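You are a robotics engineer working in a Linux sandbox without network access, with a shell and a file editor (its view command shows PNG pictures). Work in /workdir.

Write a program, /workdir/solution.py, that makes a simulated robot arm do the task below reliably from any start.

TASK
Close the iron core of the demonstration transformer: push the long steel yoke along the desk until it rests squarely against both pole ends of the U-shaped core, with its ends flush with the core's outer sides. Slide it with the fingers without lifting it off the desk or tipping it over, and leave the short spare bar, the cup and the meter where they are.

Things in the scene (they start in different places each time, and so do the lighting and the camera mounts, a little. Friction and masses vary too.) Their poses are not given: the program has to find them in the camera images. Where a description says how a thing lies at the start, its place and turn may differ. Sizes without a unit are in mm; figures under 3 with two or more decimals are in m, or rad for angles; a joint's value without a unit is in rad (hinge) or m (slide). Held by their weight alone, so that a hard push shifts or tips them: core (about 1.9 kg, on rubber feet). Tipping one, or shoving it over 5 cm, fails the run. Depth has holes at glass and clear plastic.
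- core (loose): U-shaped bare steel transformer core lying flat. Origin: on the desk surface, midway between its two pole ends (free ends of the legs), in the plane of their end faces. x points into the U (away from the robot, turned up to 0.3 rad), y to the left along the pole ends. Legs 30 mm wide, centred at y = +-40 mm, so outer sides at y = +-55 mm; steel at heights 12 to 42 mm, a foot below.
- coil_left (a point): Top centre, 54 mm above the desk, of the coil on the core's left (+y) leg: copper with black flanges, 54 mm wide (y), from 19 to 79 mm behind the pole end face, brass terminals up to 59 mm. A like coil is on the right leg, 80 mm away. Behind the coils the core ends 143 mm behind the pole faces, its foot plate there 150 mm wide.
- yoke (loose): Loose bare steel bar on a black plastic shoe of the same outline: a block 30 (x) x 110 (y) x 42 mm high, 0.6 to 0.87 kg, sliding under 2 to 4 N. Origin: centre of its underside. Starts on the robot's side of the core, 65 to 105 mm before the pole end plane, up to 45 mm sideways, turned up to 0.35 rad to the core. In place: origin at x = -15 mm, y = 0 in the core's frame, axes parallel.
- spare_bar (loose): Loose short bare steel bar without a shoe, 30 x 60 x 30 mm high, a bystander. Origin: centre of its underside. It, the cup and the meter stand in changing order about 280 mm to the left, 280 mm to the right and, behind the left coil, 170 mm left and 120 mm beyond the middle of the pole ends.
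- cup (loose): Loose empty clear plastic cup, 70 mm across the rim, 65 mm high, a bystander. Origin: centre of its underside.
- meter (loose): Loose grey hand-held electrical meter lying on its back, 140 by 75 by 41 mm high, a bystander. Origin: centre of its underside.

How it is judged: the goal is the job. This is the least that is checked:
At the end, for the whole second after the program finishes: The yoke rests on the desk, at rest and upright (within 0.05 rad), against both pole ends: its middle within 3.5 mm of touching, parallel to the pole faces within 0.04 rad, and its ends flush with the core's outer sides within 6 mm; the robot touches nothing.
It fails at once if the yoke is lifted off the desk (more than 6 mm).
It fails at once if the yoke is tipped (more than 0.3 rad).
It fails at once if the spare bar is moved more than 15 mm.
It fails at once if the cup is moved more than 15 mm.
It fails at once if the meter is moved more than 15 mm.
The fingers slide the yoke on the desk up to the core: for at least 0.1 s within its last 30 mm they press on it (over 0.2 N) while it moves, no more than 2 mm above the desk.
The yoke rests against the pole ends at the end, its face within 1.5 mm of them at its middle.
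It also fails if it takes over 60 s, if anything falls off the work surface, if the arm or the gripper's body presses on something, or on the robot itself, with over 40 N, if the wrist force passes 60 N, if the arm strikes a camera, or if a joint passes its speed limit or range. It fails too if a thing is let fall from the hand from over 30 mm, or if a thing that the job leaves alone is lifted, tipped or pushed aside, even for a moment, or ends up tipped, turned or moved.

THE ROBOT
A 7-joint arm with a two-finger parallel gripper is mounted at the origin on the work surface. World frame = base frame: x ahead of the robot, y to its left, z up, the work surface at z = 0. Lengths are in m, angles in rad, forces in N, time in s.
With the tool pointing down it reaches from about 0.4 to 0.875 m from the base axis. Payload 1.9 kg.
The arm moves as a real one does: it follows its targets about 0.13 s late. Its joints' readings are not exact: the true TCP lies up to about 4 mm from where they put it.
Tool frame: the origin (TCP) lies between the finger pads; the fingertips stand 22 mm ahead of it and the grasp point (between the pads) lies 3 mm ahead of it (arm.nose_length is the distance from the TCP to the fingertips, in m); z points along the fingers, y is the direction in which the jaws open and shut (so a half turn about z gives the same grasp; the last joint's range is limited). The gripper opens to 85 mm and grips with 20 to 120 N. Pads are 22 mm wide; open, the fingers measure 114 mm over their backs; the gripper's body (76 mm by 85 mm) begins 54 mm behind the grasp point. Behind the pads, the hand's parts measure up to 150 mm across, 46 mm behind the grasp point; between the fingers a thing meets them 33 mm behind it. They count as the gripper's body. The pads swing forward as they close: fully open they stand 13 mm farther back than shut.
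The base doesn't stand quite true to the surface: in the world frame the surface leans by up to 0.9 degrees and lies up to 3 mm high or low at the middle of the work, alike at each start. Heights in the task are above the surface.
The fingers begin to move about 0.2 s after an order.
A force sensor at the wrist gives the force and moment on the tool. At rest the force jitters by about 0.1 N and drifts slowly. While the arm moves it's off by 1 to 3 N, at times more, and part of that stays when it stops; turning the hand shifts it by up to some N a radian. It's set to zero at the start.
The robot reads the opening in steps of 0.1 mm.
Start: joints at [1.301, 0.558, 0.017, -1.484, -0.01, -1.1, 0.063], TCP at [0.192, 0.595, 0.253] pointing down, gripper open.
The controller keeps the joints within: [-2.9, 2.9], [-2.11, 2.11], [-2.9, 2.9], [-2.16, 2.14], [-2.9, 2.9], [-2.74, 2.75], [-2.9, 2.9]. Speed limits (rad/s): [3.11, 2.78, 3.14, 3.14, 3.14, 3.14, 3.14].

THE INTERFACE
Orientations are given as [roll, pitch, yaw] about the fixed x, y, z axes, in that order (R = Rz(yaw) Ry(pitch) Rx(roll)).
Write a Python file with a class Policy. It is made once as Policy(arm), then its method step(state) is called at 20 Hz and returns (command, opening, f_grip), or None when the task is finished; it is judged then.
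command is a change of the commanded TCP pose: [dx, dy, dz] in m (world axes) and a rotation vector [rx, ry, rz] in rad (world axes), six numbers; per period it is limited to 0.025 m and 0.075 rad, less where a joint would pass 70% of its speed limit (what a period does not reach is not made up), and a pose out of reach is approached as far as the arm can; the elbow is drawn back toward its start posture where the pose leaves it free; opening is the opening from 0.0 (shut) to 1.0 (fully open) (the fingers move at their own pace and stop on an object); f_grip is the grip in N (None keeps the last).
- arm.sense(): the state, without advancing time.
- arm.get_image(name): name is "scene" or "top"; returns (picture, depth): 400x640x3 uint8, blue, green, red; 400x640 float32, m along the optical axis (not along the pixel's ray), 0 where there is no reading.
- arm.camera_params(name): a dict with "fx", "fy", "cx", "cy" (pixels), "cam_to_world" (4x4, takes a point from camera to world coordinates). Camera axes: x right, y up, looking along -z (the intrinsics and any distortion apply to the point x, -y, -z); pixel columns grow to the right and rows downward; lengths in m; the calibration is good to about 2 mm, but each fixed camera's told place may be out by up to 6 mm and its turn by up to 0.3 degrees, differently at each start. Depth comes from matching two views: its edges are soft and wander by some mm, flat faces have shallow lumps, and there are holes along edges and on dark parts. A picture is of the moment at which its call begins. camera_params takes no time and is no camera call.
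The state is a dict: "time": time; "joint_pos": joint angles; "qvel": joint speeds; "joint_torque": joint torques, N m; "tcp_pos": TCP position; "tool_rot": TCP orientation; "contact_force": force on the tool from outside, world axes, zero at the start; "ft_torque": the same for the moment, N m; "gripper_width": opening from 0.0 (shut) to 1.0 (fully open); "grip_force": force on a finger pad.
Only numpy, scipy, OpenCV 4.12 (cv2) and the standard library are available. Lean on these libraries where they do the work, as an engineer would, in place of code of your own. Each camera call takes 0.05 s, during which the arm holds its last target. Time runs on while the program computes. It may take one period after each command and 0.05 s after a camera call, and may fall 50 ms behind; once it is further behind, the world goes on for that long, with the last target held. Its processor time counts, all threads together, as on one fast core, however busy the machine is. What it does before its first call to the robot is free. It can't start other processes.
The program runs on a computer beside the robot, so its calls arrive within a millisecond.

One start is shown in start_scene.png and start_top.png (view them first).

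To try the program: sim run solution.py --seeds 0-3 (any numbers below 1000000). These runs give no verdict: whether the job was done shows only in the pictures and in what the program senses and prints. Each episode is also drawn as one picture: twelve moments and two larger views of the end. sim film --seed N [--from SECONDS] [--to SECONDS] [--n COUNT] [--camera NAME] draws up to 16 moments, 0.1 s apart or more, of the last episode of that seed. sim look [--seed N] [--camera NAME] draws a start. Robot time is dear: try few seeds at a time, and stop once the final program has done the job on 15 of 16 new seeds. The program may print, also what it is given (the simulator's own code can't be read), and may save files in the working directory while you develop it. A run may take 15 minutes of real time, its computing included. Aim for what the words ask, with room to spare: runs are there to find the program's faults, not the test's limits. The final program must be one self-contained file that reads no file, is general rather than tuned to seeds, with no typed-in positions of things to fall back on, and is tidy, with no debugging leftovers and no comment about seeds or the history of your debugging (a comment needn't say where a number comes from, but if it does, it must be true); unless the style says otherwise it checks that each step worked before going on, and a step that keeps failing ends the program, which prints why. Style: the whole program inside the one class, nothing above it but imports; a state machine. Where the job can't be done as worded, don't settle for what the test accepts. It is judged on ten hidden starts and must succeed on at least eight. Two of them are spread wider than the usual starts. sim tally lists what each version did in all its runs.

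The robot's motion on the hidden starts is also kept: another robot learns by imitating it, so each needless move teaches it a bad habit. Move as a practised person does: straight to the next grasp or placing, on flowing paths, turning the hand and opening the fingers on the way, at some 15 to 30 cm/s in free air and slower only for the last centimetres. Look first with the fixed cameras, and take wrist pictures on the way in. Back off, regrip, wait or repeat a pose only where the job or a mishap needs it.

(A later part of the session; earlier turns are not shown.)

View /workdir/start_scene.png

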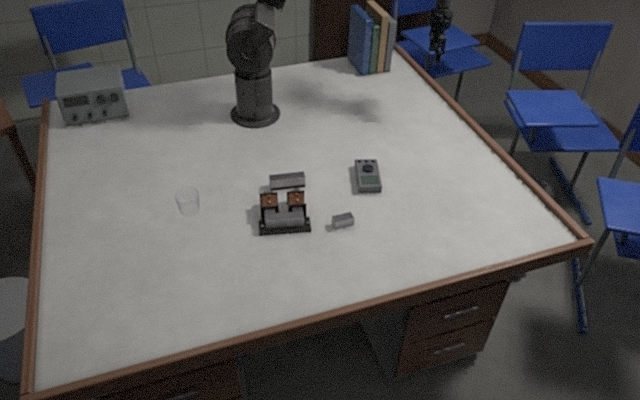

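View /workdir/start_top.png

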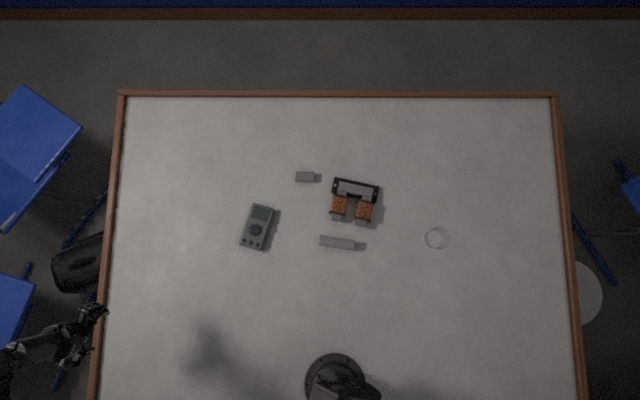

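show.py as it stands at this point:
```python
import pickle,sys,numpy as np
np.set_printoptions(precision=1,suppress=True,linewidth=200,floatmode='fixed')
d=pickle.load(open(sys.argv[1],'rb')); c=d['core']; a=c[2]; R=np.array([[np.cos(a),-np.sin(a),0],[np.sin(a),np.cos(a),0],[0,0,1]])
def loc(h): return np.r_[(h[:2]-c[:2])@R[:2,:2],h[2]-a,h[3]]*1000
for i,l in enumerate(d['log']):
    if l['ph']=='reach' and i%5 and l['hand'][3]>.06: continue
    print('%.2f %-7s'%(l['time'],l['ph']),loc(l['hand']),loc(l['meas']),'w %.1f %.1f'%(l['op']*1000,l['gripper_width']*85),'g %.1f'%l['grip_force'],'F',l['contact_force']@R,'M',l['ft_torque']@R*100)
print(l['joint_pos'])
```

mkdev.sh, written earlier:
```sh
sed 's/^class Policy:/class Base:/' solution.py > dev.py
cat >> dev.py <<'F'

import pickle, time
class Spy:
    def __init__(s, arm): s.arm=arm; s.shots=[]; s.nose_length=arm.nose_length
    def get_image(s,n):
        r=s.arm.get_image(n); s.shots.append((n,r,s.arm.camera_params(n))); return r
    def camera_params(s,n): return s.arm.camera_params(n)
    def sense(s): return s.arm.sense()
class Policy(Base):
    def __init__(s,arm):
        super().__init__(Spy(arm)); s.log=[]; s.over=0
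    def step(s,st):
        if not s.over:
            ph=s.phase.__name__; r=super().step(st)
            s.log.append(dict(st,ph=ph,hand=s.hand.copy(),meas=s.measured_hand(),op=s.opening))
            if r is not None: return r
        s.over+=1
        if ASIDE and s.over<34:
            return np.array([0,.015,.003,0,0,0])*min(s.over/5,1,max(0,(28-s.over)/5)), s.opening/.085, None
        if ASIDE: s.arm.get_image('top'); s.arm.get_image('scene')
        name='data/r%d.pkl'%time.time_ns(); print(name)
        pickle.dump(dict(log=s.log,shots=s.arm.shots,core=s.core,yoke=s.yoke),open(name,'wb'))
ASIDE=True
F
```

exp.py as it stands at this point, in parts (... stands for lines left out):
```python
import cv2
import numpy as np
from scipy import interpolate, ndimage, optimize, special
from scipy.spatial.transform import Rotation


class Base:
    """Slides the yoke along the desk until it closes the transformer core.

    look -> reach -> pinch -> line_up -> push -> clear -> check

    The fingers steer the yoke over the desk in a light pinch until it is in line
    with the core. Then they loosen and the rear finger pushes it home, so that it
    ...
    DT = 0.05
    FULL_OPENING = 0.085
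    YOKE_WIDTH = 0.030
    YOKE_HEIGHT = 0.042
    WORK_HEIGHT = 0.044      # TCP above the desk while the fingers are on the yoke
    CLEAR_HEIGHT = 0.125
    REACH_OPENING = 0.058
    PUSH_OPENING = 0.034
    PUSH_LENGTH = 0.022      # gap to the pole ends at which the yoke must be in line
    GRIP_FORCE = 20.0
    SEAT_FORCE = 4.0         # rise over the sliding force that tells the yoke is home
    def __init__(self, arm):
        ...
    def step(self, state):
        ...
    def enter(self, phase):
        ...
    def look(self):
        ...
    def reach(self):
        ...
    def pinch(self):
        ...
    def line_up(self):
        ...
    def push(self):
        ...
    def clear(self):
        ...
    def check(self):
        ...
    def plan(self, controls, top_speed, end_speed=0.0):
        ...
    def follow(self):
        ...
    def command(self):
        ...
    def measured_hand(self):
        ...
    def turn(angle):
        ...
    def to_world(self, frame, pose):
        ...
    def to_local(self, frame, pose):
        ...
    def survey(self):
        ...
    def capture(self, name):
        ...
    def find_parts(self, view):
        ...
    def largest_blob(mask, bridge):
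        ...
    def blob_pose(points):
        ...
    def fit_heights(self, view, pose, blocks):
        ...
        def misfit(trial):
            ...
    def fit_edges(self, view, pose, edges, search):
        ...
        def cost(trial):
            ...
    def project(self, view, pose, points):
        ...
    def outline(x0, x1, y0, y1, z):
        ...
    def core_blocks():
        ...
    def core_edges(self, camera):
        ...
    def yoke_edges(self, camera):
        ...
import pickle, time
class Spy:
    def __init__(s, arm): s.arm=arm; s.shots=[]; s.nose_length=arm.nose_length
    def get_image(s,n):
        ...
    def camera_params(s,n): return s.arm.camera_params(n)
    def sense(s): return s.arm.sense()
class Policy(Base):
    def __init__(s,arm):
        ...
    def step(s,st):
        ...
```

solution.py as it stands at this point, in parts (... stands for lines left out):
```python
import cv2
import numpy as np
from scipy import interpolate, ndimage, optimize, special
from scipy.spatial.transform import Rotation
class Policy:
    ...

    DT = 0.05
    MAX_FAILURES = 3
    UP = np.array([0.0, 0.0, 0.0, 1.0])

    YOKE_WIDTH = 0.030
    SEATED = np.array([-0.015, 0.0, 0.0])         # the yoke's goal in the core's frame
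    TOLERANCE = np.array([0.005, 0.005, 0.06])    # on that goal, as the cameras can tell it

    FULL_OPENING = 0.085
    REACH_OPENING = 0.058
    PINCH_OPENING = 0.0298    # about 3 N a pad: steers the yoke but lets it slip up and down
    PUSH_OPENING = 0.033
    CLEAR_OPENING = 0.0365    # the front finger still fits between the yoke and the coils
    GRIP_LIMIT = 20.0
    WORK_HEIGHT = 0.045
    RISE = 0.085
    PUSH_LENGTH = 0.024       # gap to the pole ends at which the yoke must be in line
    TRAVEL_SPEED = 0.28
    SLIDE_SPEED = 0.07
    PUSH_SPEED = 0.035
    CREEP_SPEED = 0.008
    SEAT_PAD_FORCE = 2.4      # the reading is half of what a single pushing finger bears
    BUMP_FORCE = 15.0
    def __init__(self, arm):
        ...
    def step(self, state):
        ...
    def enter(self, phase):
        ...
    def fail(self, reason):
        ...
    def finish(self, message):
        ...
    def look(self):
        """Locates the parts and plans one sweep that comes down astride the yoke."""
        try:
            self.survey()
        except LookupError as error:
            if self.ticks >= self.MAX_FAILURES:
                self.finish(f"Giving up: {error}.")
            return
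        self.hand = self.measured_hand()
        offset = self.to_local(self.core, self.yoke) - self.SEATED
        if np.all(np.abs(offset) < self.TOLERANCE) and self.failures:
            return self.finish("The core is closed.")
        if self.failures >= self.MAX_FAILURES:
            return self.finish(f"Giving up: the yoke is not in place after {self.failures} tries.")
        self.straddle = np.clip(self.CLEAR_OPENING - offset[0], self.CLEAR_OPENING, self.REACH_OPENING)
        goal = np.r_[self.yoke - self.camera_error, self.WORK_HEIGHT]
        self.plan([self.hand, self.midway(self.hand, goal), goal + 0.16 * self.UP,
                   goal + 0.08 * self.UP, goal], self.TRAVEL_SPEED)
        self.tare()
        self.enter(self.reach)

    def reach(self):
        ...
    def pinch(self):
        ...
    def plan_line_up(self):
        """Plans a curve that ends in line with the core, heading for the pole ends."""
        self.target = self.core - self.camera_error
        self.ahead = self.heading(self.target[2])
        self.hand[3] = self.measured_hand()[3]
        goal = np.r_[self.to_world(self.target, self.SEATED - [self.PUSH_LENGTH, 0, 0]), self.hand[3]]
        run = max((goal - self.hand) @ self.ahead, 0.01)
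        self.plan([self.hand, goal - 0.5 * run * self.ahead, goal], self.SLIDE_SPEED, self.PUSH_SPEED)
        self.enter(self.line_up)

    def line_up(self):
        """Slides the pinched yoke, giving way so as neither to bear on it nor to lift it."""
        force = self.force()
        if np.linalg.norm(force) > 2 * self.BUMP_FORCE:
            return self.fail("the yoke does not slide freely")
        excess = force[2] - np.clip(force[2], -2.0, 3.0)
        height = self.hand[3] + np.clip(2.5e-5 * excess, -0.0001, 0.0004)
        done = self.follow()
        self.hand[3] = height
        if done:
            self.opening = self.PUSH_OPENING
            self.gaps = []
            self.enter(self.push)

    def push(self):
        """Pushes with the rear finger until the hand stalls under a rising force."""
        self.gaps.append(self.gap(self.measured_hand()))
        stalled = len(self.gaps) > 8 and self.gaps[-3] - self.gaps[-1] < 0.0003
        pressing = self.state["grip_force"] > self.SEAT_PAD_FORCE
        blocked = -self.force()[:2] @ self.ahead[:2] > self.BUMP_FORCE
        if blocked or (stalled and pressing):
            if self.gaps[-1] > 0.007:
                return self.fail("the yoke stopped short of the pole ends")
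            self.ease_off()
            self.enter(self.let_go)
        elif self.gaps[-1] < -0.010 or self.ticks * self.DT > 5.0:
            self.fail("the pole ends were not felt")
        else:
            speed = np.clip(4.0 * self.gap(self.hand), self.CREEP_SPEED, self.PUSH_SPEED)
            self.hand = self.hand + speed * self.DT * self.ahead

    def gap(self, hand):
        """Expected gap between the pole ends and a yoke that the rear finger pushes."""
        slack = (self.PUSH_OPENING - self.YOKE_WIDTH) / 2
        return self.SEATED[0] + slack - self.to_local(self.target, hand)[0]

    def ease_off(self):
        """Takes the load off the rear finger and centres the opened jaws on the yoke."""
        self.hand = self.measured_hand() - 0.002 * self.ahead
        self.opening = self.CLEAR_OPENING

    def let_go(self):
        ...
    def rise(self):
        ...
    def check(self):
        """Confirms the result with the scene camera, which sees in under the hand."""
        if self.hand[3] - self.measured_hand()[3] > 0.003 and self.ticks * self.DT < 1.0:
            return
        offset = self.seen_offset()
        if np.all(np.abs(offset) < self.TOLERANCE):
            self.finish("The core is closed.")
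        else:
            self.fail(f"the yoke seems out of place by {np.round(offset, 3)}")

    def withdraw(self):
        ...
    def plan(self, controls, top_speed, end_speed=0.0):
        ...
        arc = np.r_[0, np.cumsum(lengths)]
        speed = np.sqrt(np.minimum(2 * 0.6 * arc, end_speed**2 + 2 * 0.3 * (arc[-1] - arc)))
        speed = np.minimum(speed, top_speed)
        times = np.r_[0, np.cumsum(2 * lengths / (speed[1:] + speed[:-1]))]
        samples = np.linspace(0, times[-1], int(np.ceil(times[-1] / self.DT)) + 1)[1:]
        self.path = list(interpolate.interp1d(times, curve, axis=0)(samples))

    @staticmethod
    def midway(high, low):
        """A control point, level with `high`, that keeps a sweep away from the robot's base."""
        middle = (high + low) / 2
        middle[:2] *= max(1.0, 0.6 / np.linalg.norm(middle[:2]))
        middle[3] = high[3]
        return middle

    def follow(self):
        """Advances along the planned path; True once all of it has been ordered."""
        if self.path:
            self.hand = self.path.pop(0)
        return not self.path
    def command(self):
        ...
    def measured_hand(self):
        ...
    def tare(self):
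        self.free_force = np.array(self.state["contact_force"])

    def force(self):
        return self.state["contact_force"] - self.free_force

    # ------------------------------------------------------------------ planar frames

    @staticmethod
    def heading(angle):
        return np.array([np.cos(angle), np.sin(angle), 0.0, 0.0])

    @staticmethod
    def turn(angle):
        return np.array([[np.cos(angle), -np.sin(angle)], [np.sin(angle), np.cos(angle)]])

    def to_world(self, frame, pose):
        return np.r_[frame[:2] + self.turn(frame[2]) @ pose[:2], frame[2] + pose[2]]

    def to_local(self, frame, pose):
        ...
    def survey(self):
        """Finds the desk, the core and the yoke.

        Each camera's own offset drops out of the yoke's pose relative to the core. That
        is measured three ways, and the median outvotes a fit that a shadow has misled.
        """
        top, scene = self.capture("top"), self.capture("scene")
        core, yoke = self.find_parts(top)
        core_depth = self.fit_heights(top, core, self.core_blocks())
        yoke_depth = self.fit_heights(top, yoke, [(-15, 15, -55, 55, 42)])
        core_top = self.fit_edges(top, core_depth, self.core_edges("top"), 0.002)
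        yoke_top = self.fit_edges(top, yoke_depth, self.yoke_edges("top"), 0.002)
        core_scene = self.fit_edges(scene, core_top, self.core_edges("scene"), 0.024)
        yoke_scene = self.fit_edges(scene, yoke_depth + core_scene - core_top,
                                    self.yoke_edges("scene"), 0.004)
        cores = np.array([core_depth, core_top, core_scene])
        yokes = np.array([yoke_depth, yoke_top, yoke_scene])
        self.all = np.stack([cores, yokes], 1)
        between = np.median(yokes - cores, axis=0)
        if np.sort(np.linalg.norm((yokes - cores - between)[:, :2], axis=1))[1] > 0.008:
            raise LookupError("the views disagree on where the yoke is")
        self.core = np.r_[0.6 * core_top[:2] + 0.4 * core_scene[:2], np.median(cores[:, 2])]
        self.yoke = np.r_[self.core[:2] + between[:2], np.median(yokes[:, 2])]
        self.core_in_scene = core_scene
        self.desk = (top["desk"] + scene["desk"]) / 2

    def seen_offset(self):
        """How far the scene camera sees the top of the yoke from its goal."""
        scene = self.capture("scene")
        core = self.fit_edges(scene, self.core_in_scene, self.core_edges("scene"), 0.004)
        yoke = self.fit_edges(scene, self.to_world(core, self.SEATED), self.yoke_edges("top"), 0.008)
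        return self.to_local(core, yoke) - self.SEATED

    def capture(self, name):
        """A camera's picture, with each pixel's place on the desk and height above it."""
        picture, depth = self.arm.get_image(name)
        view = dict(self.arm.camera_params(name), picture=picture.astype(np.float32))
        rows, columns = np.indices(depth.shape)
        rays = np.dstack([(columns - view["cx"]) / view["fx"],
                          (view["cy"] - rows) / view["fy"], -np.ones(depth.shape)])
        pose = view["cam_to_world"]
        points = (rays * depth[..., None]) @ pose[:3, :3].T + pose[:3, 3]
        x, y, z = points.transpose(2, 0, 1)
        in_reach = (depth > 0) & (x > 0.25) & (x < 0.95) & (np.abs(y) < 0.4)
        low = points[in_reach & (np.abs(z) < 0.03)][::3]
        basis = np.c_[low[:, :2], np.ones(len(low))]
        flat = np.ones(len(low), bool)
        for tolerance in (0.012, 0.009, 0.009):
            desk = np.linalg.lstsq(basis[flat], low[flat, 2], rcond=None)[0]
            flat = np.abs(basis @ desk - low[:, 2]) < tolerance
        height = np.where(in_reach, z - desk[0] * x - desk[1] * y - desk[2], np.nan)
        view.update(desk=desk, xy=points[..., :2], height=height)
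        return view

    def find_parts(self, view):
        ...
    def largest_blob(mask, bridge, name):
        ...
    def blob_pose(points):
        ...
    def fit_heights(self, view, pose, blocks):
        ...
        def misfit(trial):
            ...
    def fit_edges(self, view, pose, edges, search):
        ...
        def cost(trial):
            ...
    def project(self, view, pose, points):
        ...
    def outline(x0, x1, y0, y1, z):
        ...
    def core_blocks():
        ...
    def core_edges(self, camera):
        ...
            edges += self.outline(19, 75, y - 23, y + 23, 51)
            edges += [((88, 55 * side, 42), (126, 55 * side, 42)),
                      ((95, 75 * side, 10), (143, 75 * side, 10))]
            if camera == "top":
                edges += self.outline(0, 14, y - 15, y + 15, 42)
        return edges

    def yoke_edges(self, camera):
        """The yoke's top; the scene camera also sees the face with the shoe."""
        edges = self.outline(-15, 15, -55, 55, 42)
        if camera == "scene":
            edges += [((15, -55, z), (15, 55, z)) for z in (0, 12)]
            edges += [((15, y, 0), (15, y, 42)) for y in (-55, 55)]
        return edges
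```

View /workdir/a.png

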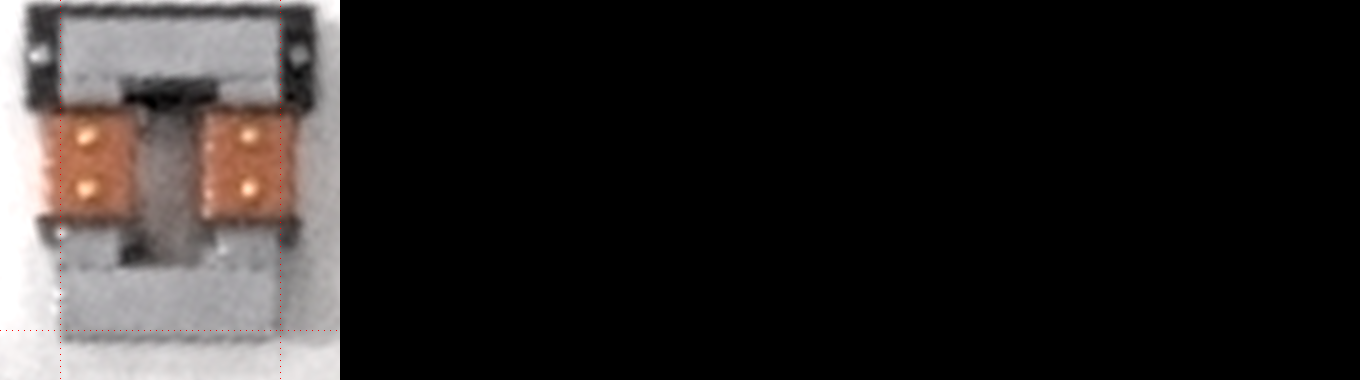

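```bash
cd /workdir; python3 - <<'E'
s=open('solution.py').read()
def rep(a,b):
    global s
    assert s.count(a)==1,a
    s=s.replace(a,b)
rep('''        """Slides the pinched yoke, giving way so as neither to bear on it nor to lift it."""
        force = self.force()
        if np.linalg.norm(force) > 2 * self.BUMP_FORCE:
            return self.fail("the yoke does not slide freely")
        excess = force[2] - np.clip(force[2], -2.0, 3.0)
        height = self.hand[3] + np.clip(2.5e-5 * excess, -0.0001, 0.0004)
        done = self.follow()
        self.hand[3] = height
        if done:
''','''        if np.linalg.norm(self.force()) > 2 * self.BUMP_FORCE:
            return self.fail("the yoke does not slide freely")
        done = self.follow()
        self.hold_level()
        if done:
''')
rep('''        self.hand[3] = self.measured_hand()[3]
        goal = np.r_[self.to_world(self.target, self.SEATED - [self.PUSH_LENGTH, 0, 0]), self.hand[3]]
''','''        self.level = self.hand[3]
        goal = np.r_[self.to_world(self.target, self.SEATED - [self.PUSH_LENGTH, 0, 0]), self.level]
''')
rep('''            self.hand = self.hand + speed * self.DT * self.ahead
''','''            self.hand = self.hand + speed * self.DT * self.ahead
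            self.hold_level()

    def hold_level(self):
        """Steers against the arm's sag, and gives way if the fingers pull up or bear down."""
        vertical = self.force()[2]
        excess = vertical - np.clip(vertical, -2.0, 10.0)
        self.level += np.clip(6e-5 * excess, -0.0002, 0.0003)
        self.level = np.clip(self.level, self.WORK_HEIGHT - 0.003, self.WORK_HEIGHT + 0.002)
        self.hand[3] = self.level + 0.9 * (self.level - self.measured_hand()[3])
''')
rep("self.measured_hand() - 0.002 * self.ahead","self.measured_hand() - 0.0025 * self.ahead")
open('solution.py','w').write(s)
E
sh mkdev.sh; sim run dev.py --seeds 4-7 | grep -v -e data -e drawn;  python3 fin.py 4; for f in $(ls data/r*|tail -2); do python3 show.py $f | grep -e line_up -e push -e let_go| awk 'NR%2' | cut -c1-125; done
```

View /workdir/a.png

```text
seed 4: ran (15.48 s, 0.23 s of it while the program computed)
  peaks (forces smoothed over 0.04 s; joint_speed as a share of its limit): {'wrist_N': 8.9, 'joint_speed': 0.7}
  printed:
    check failed: the yoke seems out of place by [ 0.003  0.001 -0.109]
    The core is closed.
seed 5: ran (11.12 s, 0.12 s of it while the program computed)
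  peaks (forces smoothed over 0.04 s; joint_speed as a share of its limit): {'wrist_N': 16.63, 'joint_speed': 0.19}
  printed:
    The core is closed.
seed 6: ran (10.52 s, 0.12 s of it while the program computed)
  peaks (forces smoothed over 0.04 s; joint_speed as a share of its limit): {'wrist_N': 7.68, 'joint_speed': 0.19}
  printed:
    The core is closed.
seed 7: ran (11.12 s, 0.12 s of it while the program computed)
  peaks (forces smoothed over 0.04 s; joint_speed as a share of its limit): {'wrist_N': 10.92, 'joint_speed': 0.25}
  printed:
    The core is closed.
4 run
653502.pkl start [ -65.6   11.5 -113.2] ys [12.5 11.5  9.4] err [0.0 0.0] T 7.4
    line_up Fz -3.9..6.8 Fxy 2.4 g 3.6 z 43.3..46.1    push Fz -0.9..7.5 Fxy 5.6 g 4.1 z 44.4..45.7    rise Fz -0.7..1.0 Fxy 0.9 g 0.0 z 45.2..126.4
    stop [-14.4   0.2   0.0] check [ 1.9  0.6 -1.4] top [-0.3  2.0 14.6] coremoved [ 0.1 -0.2 -0.0]
824933.pkl start [-102.3  -11.4 -304.5] ys [-11.7 -11.4  -7.9] err [ 1.9 -0.9] T 8.0
    line_up Fz -6.7..18.0 Fxy 6.0 g 9.0 z 44.0..45.9    push Fz -3.3..6.3 Fxy 7.4 g 3.5 z 43.9..44.1    rise Fz -2.2..0.8 Fxy 2.6 g 1.2 z 43.9..124.7
    stop [-11.8   1.1   3.6] check [ 4.1 -0.4 23.5] top [ 0.2  1.0 40.5] coremoved [-0.0 -0.2  0.8]
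887287.pkl start [-92.8  30.4 233.5] ys [30.4 29.7 30.6] err [0.0 0.0] T 8.0
    line_up Fz -5.7..7.5 Fxy 3.1 g 3.9 z 44.2..46.0    push Fz -1.2..8.7 Fxy 5.7 g 4.2 z 44.6..45.0    rise Fz -0.7..0.8 Fxy 1.1 g 0.0 z 44.4..125.5
    stop [-12.9   0.1  -0.3] check [ 4.3  0.5 20.6] top [ 0.8  3.5 20.6] coremoved [-0.2 -0.5  3.6]
461911.pkl start [ -80.0  -10.3 -225.5] ys [-10.3  -9.1 -11.3] err [-0.5  0.3] T 12.2
    line_up Fz -5.2..9.9 Fxy 2.3 g 5.5 z 44.0..45.8    push Fz -1.2..6.0 Fxy 5.0 g 3.1 z 44.9..45.2    rise Fz -0.6..0.9 Fxy 1.1 g 0.0 z 45.1..126.3
    stop [-10.6   0.1   0.4] check [   3.4    1.1 -108.6] top [ -0.1  -1.3 -19.2] coremoved [-0.2  0.8 -6.4]
4.32 line_up [-92.4  29.9 230.0  44.1] [-92.5  30.6 233.4  46.0] w 29.8 29.9 g 3.7 F [-1.0  1.0  6.0] M [18.4  8.4  5.2]
4.42 line_up [-89.2  26.5 203.6  44.2] [-92.5  30.6 233.4  45.9] w 29.8 29.9 g 3.8 F [-0.6  2.0  7.1] M [34.1  6.0  5.6]
4.52 line_up [-85.1  22.3 171.7  44.9] [-92.9  29.3 223.7  45.1] w 29.8 29.9 g 2.7 F [-0.5  3.0  4.5] M [48.5 -2.3  3.7]
4.62 line_up [-80.8  18.3 140.9  45.7] [-93.0  24.7 195.9  44.2] w 29.8 29.8 g 2.0 F [-2.4  2.5  2.1] M [38.8 26.7  1.0]
4.72 line_up [-76.2  14.5 111.5  45.0] [-88.2  20.3 163.8  44.9] w 29.8 29.8 g 1.6 F [-1.1  0.8 -2.7] M [ 7.6 16.0  2.1]
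4.82 line_up [-71.2  10.9  83.7  43.9] [-81.4  16.6 132.8  45.6] w 29.8 29.8 g 2.3 F [-1.1  0.7 -4.1] M [3.3 8.2 1.1]
4.92 line_up [-65.9   7.6  58.3  44.2] [-75.9  13.3 103.8  45.3] w 29.8 29.8 g 3.7 F [-2.9  1.6  6.6] M [34.3 48.8  2.3]
5.02 line_up [-60.1   4.7  36.1  44.6] [-70.5  10.0  76.9  44.9] w 29.8 29.8 g 3.9 F [-2.5  2.5  7.3] M [39.3 47.2  3.3]
5.12 line_up [-53.9   2.3  18.0  44.5] [-65.1   6.7  52.3  44.9] w 29.8 29.8 g 3.0 F [-1.4  1.1 -2.2] M [ 9.5 21.2  1.4]
5.22 line_up [-47.3   0.7   5.6  43.7] [-59.0   3.9  31.1  45.0] w 29.8 29.8 g 2.5 F [-0.7 -0.2 -5.2] M [-0.7 10.0  0.4]
5.32 line_up [-41.1   0.0   0.4  43.6] [-52.5   1.9  15.0  44.9] w 29.8 29.8 g 3.8 F [-3.1  0.6  5.3] M [17.1 57.1  2.6]
5.42 push    [-37.3  -0.0   0.0  43.8] [-45.9   0.7   4.1  44.7] w 33.0 29.8 g 4.1 F [-3.1  0.8  7.9] M [11.1 67.3  2.4]
5.52 push    [-33.8  -0.0   0.0  43.9] [-40.6   0.3  -2.0  44.6] w 33.0 29.8 g 4.2 F [-3.7  0.5  8.5] M [ 1.3 72.0  4.0]
5.62 push    [-30.3  -0.0   0.0  43.9] [-36.4   0.4  -5.3  44.6] w 33.0 32.8 g 0.1 F [-2.0 -0.2 -0.7] M [-2.1 15.9  1.3]
5.72 push    [-26.8  -0.0   0.0  43.9] [-33.1   0.6  -8.0  44.6] w 33.0 33.0 g 0.6 F [-1.5 -0.2 -1.3] M [-2.6 24.4  1.8]
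5.82 push    [-23.3  -0.0   0.0  43.8] [-29.4   0.2  -6.8  44.8] w 33.0 33.0 g 0.6 F [-1.8  0.2 -1.0] M [ 4.3 21.6  0.3]
5.92 push    [-19.9  -0.0   0.0  43.6] [-25.7  -0.5  -5.4  45.0] w 33.0 33.0 g 0.6 F [-1.7  0.6 -1.2] M [ 5.3 23.1  0.4]
6.02 push    [-17.6  -0.0   0.0  43.6] [-22.1  -1.3  -5.0  45.0] w 33.0 33.0 g 0.6 F [-1.4  0.4 -0.8] M [ 7.0 22.5  0.3]
6.12 push    [-16.1  -0.0   0.0  43.6] [-19.1  -2.1  -5.2  45.0] w 33.0 33.0 g 0.6 F [-1.4  0.3 -0.6] M [ 8.8 23.4  1.6]
6.22 push    [-15.2  -0.0   0.0  43.7] [-17.1  -1.9  -3.8  44.9] w 33.0 33.0 g 0.8 F [-2.0 -0.5  1.3] M [-16.3  34.3   3.1]
6.32 push    [-14.4  -0.0   0.0  43.8] [-15.7  -1.0  -2.3  44.8] w 33.0 33.0 g 0.7 F [-1.6 -0.9  1.0] M [-21.6  26.8   1.0]
6.42 push    [-13.6  -0.0   0.0  43.7] [-14.8  -0.4  -1.5  44.8] w 33.0 33.0 g 0.6 F [-1.6 -0.8  0.1] M [-16.1  23.5   1.5]
6.52 push    [-12.8  -0.0   0.0  43.7] [-14.0  -0.1  -0.9  44.8] w 33.0 33.0 g 0.7 F [-1.9 -0.8  0.5] M [-19.0  30.2   1.7]
6.62 push    [-12.0  -0.0   0.0  43.8] [-13.5   0.0  -0.5  44.8] w 33.0 33.0 g 1.3 F [-2.7 -0.9  2.5] M [-15.9  52.8   4.0]
6.72 push    [-11.2  -0.0   0.0  43.8] [-13.0   0.1  -0.3  44.7] w 33.0 33.0 g 2.2 F [-4.4 -1.0  3.7] M [-20.1  87.6   7.6]
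6.82 let_go  [-15.4   0.1  -0.3  44.7] [-12.9   0.1  -0.3  44.7] w 36.5 33.1 g 3.3 F [-6.6 -0.7  7.1] M [ -9.8 132.9   8.5]
6.92 let_go  [-15.4   0.1  -0.3  44.7] [-12.9   0.1  -0.2  44.7] w 36.5 33.1 g 3.7 F [-7.3 -2.5  7.5] M [-43.2 145.4  11.0]
7.02 let_go  [-15.4   0.1  -0.3  44.7] [-12.4   0.6  -0.6  44.6] w 36.5 36.3 g 0.0 F [0.4 0.4 0.6] M [ 1.5 -4.4  0.3]
4.52 line_up [ -79.5  -10.3 -220.3   44.2] [ -79.6   -9.9 -226.7   45.8] w 29.8 29.8 g 2.4 F [-1.7  0.4  4.2] M [ 2.5 34.1 -2
4.62 line_up [ -76.1   -8.8 -185.9   44.3] [ -79.4   -9.9 -225.0   45.8] w 29.8 29.8 g 2.6 F [-2.3  0.5  4.3] M [ 0.8 44.8 -2
4.72 line_up [ -71.7   -6.9 -144.7   44.5] [ -78.8   -9.8 -208.8   45.5] w 29.8 29.8 g 3.8 F [-1.2 -0.2  6.5] M [-6.9 27.4 -6
4.82 line_up [ -66.9   -5.2 -106.0   45.6] [ -78.4   -9.5 -175.6   44.3] w 29.8 29.8 g 5.5 F [-0.4 -0.7  9.8] M [-11.8   9.7 
4.92 line_up [-61.7  -3.6 -70.7  45.9] [ -76.2   -8.5 -137.6   44.0] w 29.8 29.8 g 3.8 F [-2.0 -0.7  3.1] M [-20.1  32.5  -0.
5.02 line_up [-56.0  -2.2 -40.2  45.0] [-70.9  -6.2 -99.4  44.5] w 29.8 29.8 g 1.5 F [-1.3 -0.1 -2.9] M [-7.5 19.4  0.2]
5.12 line_up [-49.8  -1.1 -16.7  44.2] [-63.1  -3.7 -64.4  45.2] w 29.8 29.8 g 1.4 F [-0.7 -0.2 -2.9] M [-4.3 15.0  0.4]
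5.22 line_up [-43.2  -0.5  -2.6  44.3] [-55.9  -2.1 -35.7  45.1] w 29.8 29.8 g 2.5 F [-1.7 -0.4  4.1] M [-9.7 47.1  0.9]
5.32 line_up [-38.4  -0.3   0.5  44.4] [-48.9  -1.0 -15.2  45.0] w 33.0 29.8 g 2.8 F [-2.1 -0.4  5.2] M [-8.0 49.2  1.0]
5.42 push    [-34.9  -0.3   0.5  44.4] [-42.4  -0.4  -4.5  45.0] w 33.0 29.8 g 3.0 F [-2.2  0.1  4.9] M [-3.5 48.8  2.0]
5.52 push    [-31.4  -0.3   0.5  44.4] [-37.8  -0.2  -1.0  45.0] w 33.0 29.8 g 3.0 F [-2.1  0.1  4.8] M [-0.3 52.0  0.8]
5.62 push    [-27.9  -0.3   0.5  44.5] [-34.3  -0.2  -0.0  44.9] w 33.0 33.0 g 0.9 F [-1.5  0.3  1.2] M [ 1.3 34.9  0.9]
5.72 push    [-24.4  -0.3   0.5  44.4] [-30.6  -0.1   0.4  45.0] w 33.0 33.0 g 0.6 F [-0.9 -0.1 -0.7] M [-1.3 21.4  1.2]
5.82 push    [-20.9  -0.3   0.5  44.3] [-27.0  -0.0   0.5  45.1] w 33.0 33.0 g 0.7 F [-1.3 -0.2 -1.0] M [-1.4 21.3 -0.4]
5.92 push    [-18.0  -0.3   0.5  44.2] [-23.4   0.0   0.5  45.2] w 33.0 33.0 g 0.7 F [-1.3 -0.2 -1.1] M [-0.5 23.0 -0.2]
6.02 push    [-16.1  -0.3   0.5  44.3] [-20.0  -0.0   0.4  45.1] w 33.0 33.0 g 0.8 F [-1.3  0.1  0.8] M [ 1.0 31.5  0.1]
6.12 push    [-15.0  -0.3   0.5  44.2] [-17.4  -0.1   0.3  45.1] w 33.0 33.0 g 0.9 F [-1.5  0.0  0.9] M [ 0.8 33.0  1.5]
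6.22 push    [-14.1  -0.3   0.5  44.2] [-15.7  -0.1   0.3  45.2] w 33.0 33.0 g 0.8 F [-1.1  0.1  0.6] M [-0.6 31.9  1.8]
6.32 push    [-13.3  -0.3   0.5  44.2] [-14.7  -0.1   0.4  45.2] w 33.0 33.0 g 0.8 F [-1.4 -0.2  0.1] M [-2.0 28.6  1.9]
6.42 push    [-12.5  -0.3   0.5  44.2] [-13.9  -0.0   0.4  45.2] w 33.0 33.0 g 0.7 F [-1.1 -0.4 -0.2] M [-3.7 25.7  1.2]
6.52 push    [-11.7  -0.3   0.5  44.2] [-13.0   0.0   0.5  45.2] w 33.0 33.0 g 0.7 F [-1.3 -0.1 -0.2] M [-2.2 25.5  1.1]
6.62 push    [-10.9  -0.3   0.5  44.2] [-12.2   0.0   0.5  45.2] w 33.0 33.0 g 0.8 F [-1.4 -0.1  0.0] M [-1.7 28.2 -0.4]
6.72 push    [-10.1  -0.3   0.5  44.2] [-11.4   0.0   0.4  45.2] w 33.0 33.0 g 0.8 F [-1.3 -0.1 -0.1] M [-0.2 28.0  3.1]
6.82 push    [-9.3 -0.3  0.5 44.2] [-10.6   0.0   0.4  45.2] w 33.0 33.0 g 0.8 F [-1.2  0.1  0.0] M [ 0.3 27.9  0.8]
6.92 push    [-8.5 -0.3  0.5 44.2] [-10.0  -0.0   0.3  45.2] w 33.0 33.0 g 1.9 F [-3.4  0.5  2.2] M [12.5 73.4  2.3]
7.02 let_go  [-12.5  -0.0   0.4  45.1] [-10.0  -0.0   0.5  45.1] w 36.5 33.1 g 3.2 F [-5.9  1.4  5.8] M [ 31.3 126.3   4.0]
7.12 let_go  [-12.5  -0.0   0.4  45.1] [-10.0  -0.0   0.5  45.1] w 36.5 33.1 g 3.0 F [-5.6  1.4  5.1] M [ 31.0 118.1   4.5]
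7.22 let_go  [-12.5  -0.0   0.4  45.1] [-9.8 -0.1  0.4 45.1] w 36.5 36.3 g 0.0 F [ 0.9 -0.1  0.2] M [-0.3 -5.7 -0.3]
```

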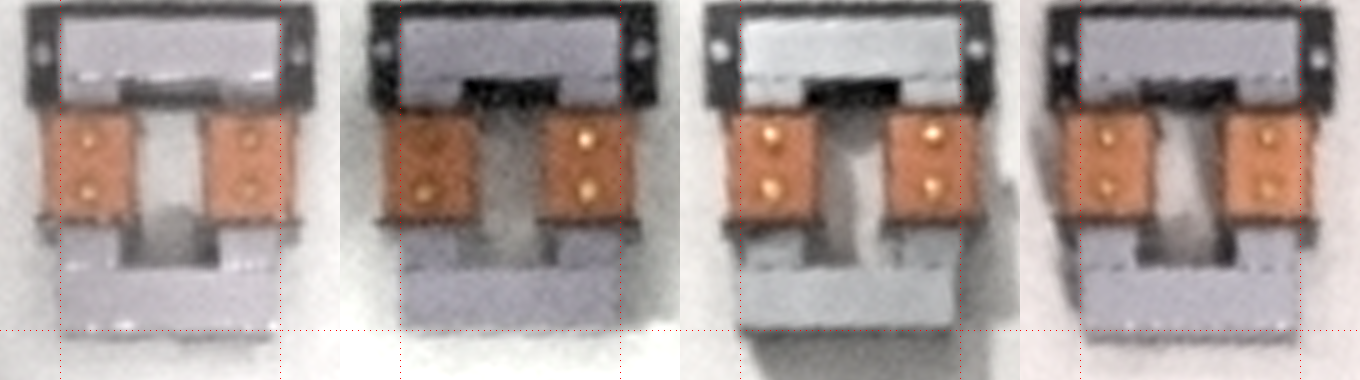

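```bash
cd /workdir; cat > chk.py <<'E'
import sys; n=int(sys.argv[1]); sys.argv[1]='1'
import pickle,glob,numpy as np,cv2
from solution import Policy
np.set_printoptions(precision=1,suppress=True)
class A:
    def __init__(s,shots): s.d={n:(r,p) for n,r,p in shots}
    def get_image(s,n): return s.d[n][0]
    def camera_params(s,n): return s.d[n][1]
out=[]
for f in sorted(glob.glob('data/r*'))[-n:]:
    S=pickle.load(open(f,'rb'))['shots']; p=Policy(A(S[:2])); p.survey(); p.arm=A(S[:3]); v=p.capture('scene'); c=p.core_in_scene; g=p.to_world(c,p.SEATED)
    u,k=p.project(v,g,np.array([[[.0,0,.05]]]))[0,0].astype(int); I=cv2.resize(np.clip(v['picture'][k-36:k+36,u-36:u+36]*1.2,0,255).astype('u1'),None,fx=7,fy=7,interpolation=cv2.INTER_CUBIC)
    for a,b in ((p.project(v,g,np.array(p.yoke_edges('top'))/1000)-[u-36,k-36]+.5)*7-.5).round().astype(int): cv2.circle(I,tuple(map(int,a)),2,(0,255,0),-1)
    out.append(I); print(p.seen_offset())
while len(out)%3: out.append(out[0]*0)
cv2.imwrite('b.png',np.vstack([np.hstack(out[i:i+3]) for i in range(0,len(out),3)]))
E
python3 chk.py 5
```

View /workdir/b.png

```text
[ 0.  0. -0.]
[ 0.  0. -0.]
[ 0. -0.  0.]
[0. 0. 0.]
[ 0.   0.  -0.1]
```

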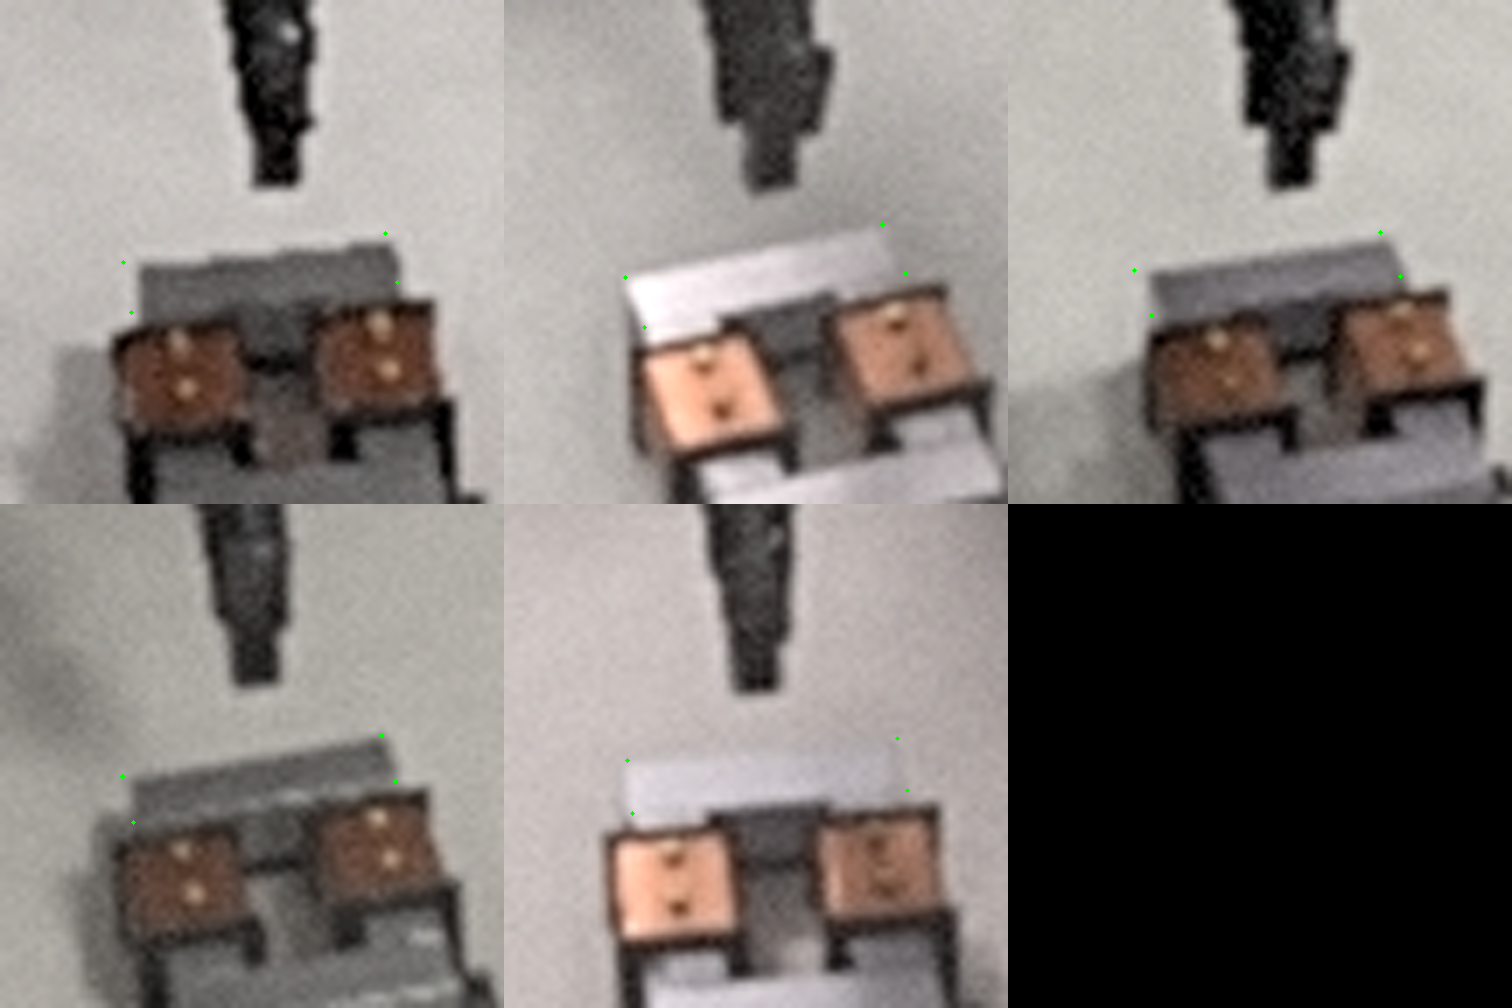

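```bash
cd /workdir; python3 - <<'E'
s=open('solution.py').read()
def rep(a,b):
    global s
    assert s.count(a)==1,a
    s=s.replace(a,b)
rep('''        yoke = self.fit_edges(scene, self.to_world(core, self.SEATED), self.yoke_edges("top"), 0.008)
''','''        yoke = self.fit_edges(scene, self.to_world(core, self.SEATED), self.seated_edges(), 0.008)
''')
a=s.index('    @staticmethod\n    def core_blocks'); b=s.index('    def yoke_edges')
s=s[:a]+'''    @staticmethod
    def core_blocks():
        blocks = [(95, 125, -55, 55, 42), (79, 143, -75, 75, 10)]
        for y in (-40, 40):
            blocks += [(0, 125, y - 15, y + 15, 42), (19, 79, y - 23, y + 23, 51)]
        return blocks

    def core_edges(self, camera):
        """The edges of the back bar, coils, foot plate and pole ends that a camera sees."""
        edges = [((125, -55, 42), (125, 55, 42)), ((95, -25, 42), (95, 25, 42))]
        foot = 10 if camera == "top" else 0
        edges.append(((143, -75, foot), (143, 75, foot)))
        for side in (-1, 1):
            y = 40 * side
            edges += [((88, 55 * side, 42), (125, 55 * side, 42)),
                      ((95, 75 * side, 10), (143, 75 * side, 10))]
            if camera == "top":
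                edges += self.outline(22, 76, y - 23, y + 23, 52)
                edges += self.outline(0, 14, y - 15, y + 15, 42)[:1] + self.outline(0, 14, y - 15, y + 15, 42)[2:]
            else:
                edges += self.outline(19, 76, y - 23, y + 23, 54)[1::2]+self.outline(22, 76, y - 23, y + 23, 50)[::2]
        return edges

'''+s[b:]+'''
    @staticmethod
    def seated_edges():
        """What the scene camera sees of the yoke over and between the coils."""
        edges = [((-15, -55, 42), (-15, 55, 42)), ((15, -22, 42), (15, 22, 42))]
        return edges + [((-15, y, 42), (15, y, 42)) for y in (-55, 55)]
'''
open('solution.py','w').write(s)
E
cat > cons.py <<'E'
import pickle,glob,numpy as np,sys,importlib
Policy=importlib.import_module(sys.argv[1] if len(sys.argv)>1 else 'solution').Policy
np.set_printoptions(precision=1,suppress=True,linewidth=200,floatmode='fixed',formatter={'float':'{:5.1f}'.format})
class A:
    def __init__(s,shots): s.d={n:(r,p) for n,r,p in shots}
    def get_image(s,n): return s.d[n][0]
    def camera_params(s,n): return s.d[n][1]
R=[]
for f in sorted(glob.glob('data/*')):
    d=pickle.load(open(f,'rb')); S=d.get('shots') or [(n,d[n][1],d[n+'_p']) for n in('top','scene')]
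    p=Policy(A(S[:2])); p.survey(); D=(p.all[:,1]-p.all[:,0])[:,:2]@p.turn(p.core[2])*1000; m=np.median(D,0); D=D-D.mean(0); a=p.all[:,0,2]*1000; a=a-a.mean()
    R.append(np.r_[D.T.ravel(),a]); print(m,D[:,0],D[:,1],a,end=' ')
    if 'err' in d: p.arm=A(S[:3]); print('check',p.seen_offset()*1000,end='')
    print()
print(np.mean(R,0),np.std(R,0),sep='\n')
E
python3 cons.py; sed 's/^class Base:/class Policy:/; /^import pickle, time/,$d' dev.py > old.py; python3 cons.py old | tail -2
```

```text
[-100.2  -6.4] [ -1.7   0.1   1.6] [  1.4   0.1  -1.5] [  2.3  -2.0  -0.3] 
[-72.9  37.7] [  1.6  -1.8   0.2] [  1.8   1.9  -3.7] [ 11.0   3.5 -14.5] 
[-79.3  22.2] [ -1.1  -0.1   1.2] [ -2.3   0.0   2.3] [-12.4   1.0  11.4] 
[-93.3  -6.1] [ -1.7   3.1  -1.4] [ -0.5  -0.5   1.0] [  3.5   5.7  -9.2] 
[-102.2 -10.4] [ -0.7   0.5   0.2] [ -1.9  -0.6   2.5] [-16.3  -6.4  22.6] 
[-80.7  -9.6] [  1.3  -0.5  -0.9] [ -0.7   0.7  -0.0] [ -7.9  13.5  -5.6] 
[-93.4  -5.8] [ -1.3   3.0  -1.7] [ -0.4  -0.2   0.6] [  5.7   5.1 -10.7] 
[-80.0  19.4] [ -0.5  -0.4   0.9] [ -1.2  -1.1   2.3] [ -5.5 -10.3  15.8] 
[-100.0  -6.3] [ -1.7   0.1   1.6] [  0.5   0.9  -1.4] [ -1.0  -0.3   1.3] 
[-80.0  19.4] [ -0.5  -0.4   0.9] [ -1.2  -1.1   2.3] [ -5.5 -10.3  15.8] check [  4.1   4.1  -4.4]
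[-66.0  12.2] [  0.1  -0.2   0.0] [  1.1   0.9  -2.0] [ -7.7  15.3  -7.6] check [  0.5   0.6  -5.9]
[-102.2  -9.8] [ -0.3   0.3   0.0] [ -1.5  -0.3   1.8] [-13.6  -3.5  17.1] check [  2.1  -0.8   6.8]
[-92.0  29.7] [ -1.3  -0.0   1.3] [  0.2  -0.6   0.4] [  9.4  -4.8  -4.6] check [  6.1   1.3  18.1]
[-80.7 -10.6] [  0.5  -0.0  -0.4] [ -0.7   1.7  -1.0] [ -6.2  14.1  -7.9] check [  1.4   0.8 -36.5]
[ -0.5   0.3   0.2  -0.4   0.1   0.3  -3.1   1.5   1.7]
[  1.0   1.2   1.0   1.2   0.9   1.9   8.2   8.2  11.9]
[ -0.6   0.1   0.5  -0.3  -0.0   0.3  -2.4   0.4   2.1]
[  0.9   1.0   0.6   1.3   0.7   1.8   8.0   5.3  11.1]
```

```bash
cd /workdir; python3 - <<'E'
s=open('solution.py').read(); o=open('old.py').read()
def rep(a,b):
    global s
    assert s.count(a)==1,a
    s=s.replace(a,b)
a=s.index('    @staticmethod\n    def core_blocks'); b=s.index('    def yoke_edges')
s=s[:a]+o[o.index('    @staticmethod\n    def core_blocks'):o.index('    def yoke_edges')]+s[b:]
a=s.index('    def seen_offset'); b=s.index('    def capture')
s=s[:a]+'''    def seen_offset(self):
        """How far (x, y) the scene camera sees the yoke from its goal."""
        goal = self.to_world(self.core_in_scene, self.SEATED)
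        yoke = self.fit_edges(self.capture("scene"), goal, self.seated_edges(), 0.010)
        return self.to_local(goal, yoke)[:2]

'''+s[b:]
rep("self.core_in_scene = core_scene","self.core_in_scene = np.r_[(core_scene + yoke_scene - between)[:2] / 2, self.core[2]]")
rep('''    TOLERANCE = np.array([0.005, 0.005, 0.06])    # on that goal, as the cameras can tell it
''','''    SURVEY_TOLERANCE = [0.003, 0.004, 0.04]       # on that goal, seen by both cameras
    CHECK_TOLERANCE = [0.008, 0.005]              # seen by the scene camera alone
''')
rep("np.abs(offset) < self.TOLERANCE) and self.failures","np.abs(offset) < self.SURVEY_TOLERANCE)")
rep("self.TOLERANCE","self.CHECK_TOLERANCE")
open('solution.py','w').write(s)
E
python3 cons.py | grep check; sh mkdev.sh; sim run dev.py --seeds 8-15 | grep -v -e drawn -e printed;  python3 fin.py 8
```

View /workdir/a.png

```text
[-78.8  20.8] [ -0.8   0.2   0.6] [ -1.4  -0.4   1.8] [ -9.4  -3.3  12.7] check [  4.4   2.3]
[-65.7  11.5] [ -0.4  -0.4   0.8] [  1.4   0.4  -1.7] [ -4.5  11.7  -7.1] check [  1.0   0.2]
[-102.3 -11.4] [ -0.4  -0.5   1.0] [ -1.3  -1.0   2.4] [-12.6  -7.2  19.8] check [  3.1   0.8]
[-92.8  30.4] [ -0.0   0.9  -0.9] [  0.1  -0.5   0.4] [  9.5  -0.9  -8.6] check [  3.9   1.6]
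[-80.0 -10.3] [  0.0  -0.4   0.3] [ -0.1   1.1  -1.0] [ -0.5   7.4  -6.9] check [  2.8  -0.2]
seed 8: ran (10.62 s, 0.12 s of it while the program computed)
  peaks (forces smoothed over 0.04 s; joint_speed as a share of its limit): {'wrist_N': 13.1, 'joint_speed': 0.23}
    The core is closed.
    data/r1799218972886445305.pkl
seed 9: ran (11.37 s, 0.12 s of it while the program computed)
  peaks (forces smoothed over 0.04 s; joint_speed as a share of its limit): {'wrist_N': 13.35, 'joint_speed': 0.28}
    The core is closed.
    data/r1799218973623623573.pkl
seed 10: ran (10.97 s, 0.12 s of it while the program computed)
  peaks (forces smoothed over 0.04 s; joint_speed as a share of its limit): {'wrist_N': 14.36, 'joint_speed': 0.22}
    The core is closed.
    data/r1799218972868004392.pkl
seed 11: ran (11.47 s, 0.12 s of it while the program computed)
  peaks (forces smoothed over 0.04 s; joint_speed as a share of its limit): {'wrist_N': 8.78, 'joint_speed': 0.17}
    The core is closed.
    data/r1799218974282579134.pkl
seed 12: ran (10.8 s, 0.1 s of it while the program computed)
  peaks (forces smoothed over 0.04 s; joint_speed as a share of its limit): {'wrist_N': 14.51, 'joint_speed': 0.22}
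    The core is closed.
    data/r1799218980900957108.pkl
seed 13: ran (11.01 s, 0.11 s of it while the program computed)
  peaks (forces smoothed over 0.04 s; joint_speed as a share of its limit): {'wrist_N': 11.01, 'joint_speed': 0.23}
    The core is closed.
    data/r1799218981126249229.pkl
seed 14: ran (10.96 s, 0.11 s of it while the program computed)
  peaks (forces smoothed over 0.04 s; joint_speed as a share of its limit): {'wrist_N': 8.45, 'joint_speed': 0.25}
    The core is closed.
    data/r1799218981455202244.pkl
seed 15: ran (10.66 s, 0.11 s of it while the program computed)
  peaks (forces smoothed over 0.04 s; joint_speed as a share of its limit): {'wrist_N': 10.52, 'joint_speed': 0.19}
    The core is closed.
    data/r1799218982660490996.pkl
8 run
004392.pkl start [-83.4 -33.2 242.9] ys [-33.1 -32.9 -39.0] err [0.0 0.0] T 7.9
    line_up Fz -6.6..8.5 Fxy 3.8 g 4.8 z 43.8..45.6    push Fz -1.4..8.2 Fxy 8.5 g 5.3 z 44.2..44.5    rise Fz -1.1..1.0 Fxy 1.3 g 0.6 z 43.7..125.2
    stop [-16.7  -0.1  -0.8] check [ 3.1 -3.5] top [-0.2 -0.0  3.9] coremoved [-0.2 -0.6  3.1]
445305.pkl start [ -71.5   -8.9 -111.0] ys [-8.9 -9.3 -8.9] err [-0.6 -0.0] T 7.5
    line_up Fz -4.6..13.0 Fxy 4.3 g 9.2 z 44.6..45.6    push Fz -1.4..9.5 Fxy 7.6 g 4.9 z 44.9..45.3    rise Fz -0.7..0.7 Fxy 1.2 g 0.0 z 45.2..126.1
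    stop [-15.8   0.3   0.5] check [1.5 1.4] top [ 0.7 -1.2 -1.7] coremoved [-0.2 -0.2  1.1]
623573.pkl start [-74.9  36.1 295.6] ys [36.1 39.0 34.1] err [5.9 2.9] T 8.3
    line_up Fz -5.5..8.2 Fxy 4.6 g 4.5 z 44.6..45.6    push Fz -2.0..7.9 Fxy 8.9 g 3.8 z 44.7..45.4    rise Fz -1.2..1.0 Fxy 5.3 g 1.7 z 44.6..125.9
    stop [-12.5  -0.0   0.4] check [ 3.9 -1.6] top [0.5 0.4 5.3] coremoved [ 0.1 -0.6  3.7]
579134.pkl start [ -99.4   36.7 -249.4] ys [36.7 38.3 36.0] err [-1.8  1.1] T 8.4
    line_up Fz -4.7..6.6 Fxy 3.7 g 3.6 z 43.9..46.5    push Fz -1.7..6.1 Fxy 5.9 g 3.4 z 44.5..45.3    rise Fz -1.6..0.5 Fxy 4.7 g 2.1 z 44.6..125.4
    stop [-10.4   1.3   3.7] check [1.8 3.4] top [ -0.0   4.7 -15.1] coremoved [-0.1  0.5 -4.1]
957108.pkl start [ -88.6  -25.1 -247.7] ys [-26.2 -20.2 -25.1] err [ 3.3 -1.6] T 7.7
    line_up Fz -6.7..13.8 Fxy 4.9 g 7.6 z 44.1..45.9    push Fz -4.7..14.0 Fxy 8.5 g 6.1 z 44.6..45.2    rise Fz -1.4..0.8 Fxy 1.2 g 0.0 z 44.8..125.7
    stop [-11.8   1.3   5.7] check [ 2.4 -2.6] top [ 1.6  0.7 -4.3] coremoved [-0.4 -0.0  0.2]
249229.pkl start [-100.4   40.4 -357.5] ys [40.2 40.4 40.8] err [ 3.1 -1.7] T 7.9
    line_up Fz -5.1..10.0 Fxy 5.2 g 4.7 z 42.8..45.8    push Fz -3.2..9.9 Fxy 7.1 g 4.6 z 44.3..44.8    rise Fz -0.8..0.8 Fxy 1.4 g 0.0 z 45.1..126.0
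    stop [-12.8   1.1   1.8] check [3.0 0.1] top [ 0.5  1.4 -4.3] coremoved [-0.3  0.2 -1.4]
202244.pkl start [-77.4   6.6 135.0] ys [6.8 4.9 9.2] err [0.5 0.2] T 7.9
    line_up Fz -5.4..8.3 Fxy 4.2 g 4.7 z 44.6..45.6    push Fz -2.2..3.6 Fxy 6.4 g 3.5 z 44.9..45.3    rise Fz -0.9..0.1 Fxy 0.8 g 0.0 z 44.8..125.9
    stop [-12.5   1.7   2.2] check [4.5 2.4] top [ 0.6  2.1 -2.2] coremoved [-0.3 -0.2  0.3]
490996.pkl start [-81.8 -32.8 -82.5] ys [-33.5 -32.9 -32.2] err [0.0 0.0] T 7.6
    line_up Fz -5.0..8.1 Fxy 4.6 g 4.3 z 43.4..46.0    push Fz -3.5..6.6 Fxy 7.2 g 3.7 z 44.9..44.9    rise Fz -0.9..0.1 Fxy 1.1 g 0.0 z 44.8..126.0
    stop [-15.2   0.1  -0.2] check [ 3.5 -4.6] top [ 0.3 -3.7  6.1] coremoved [-0.4  0.1  1.1]
```

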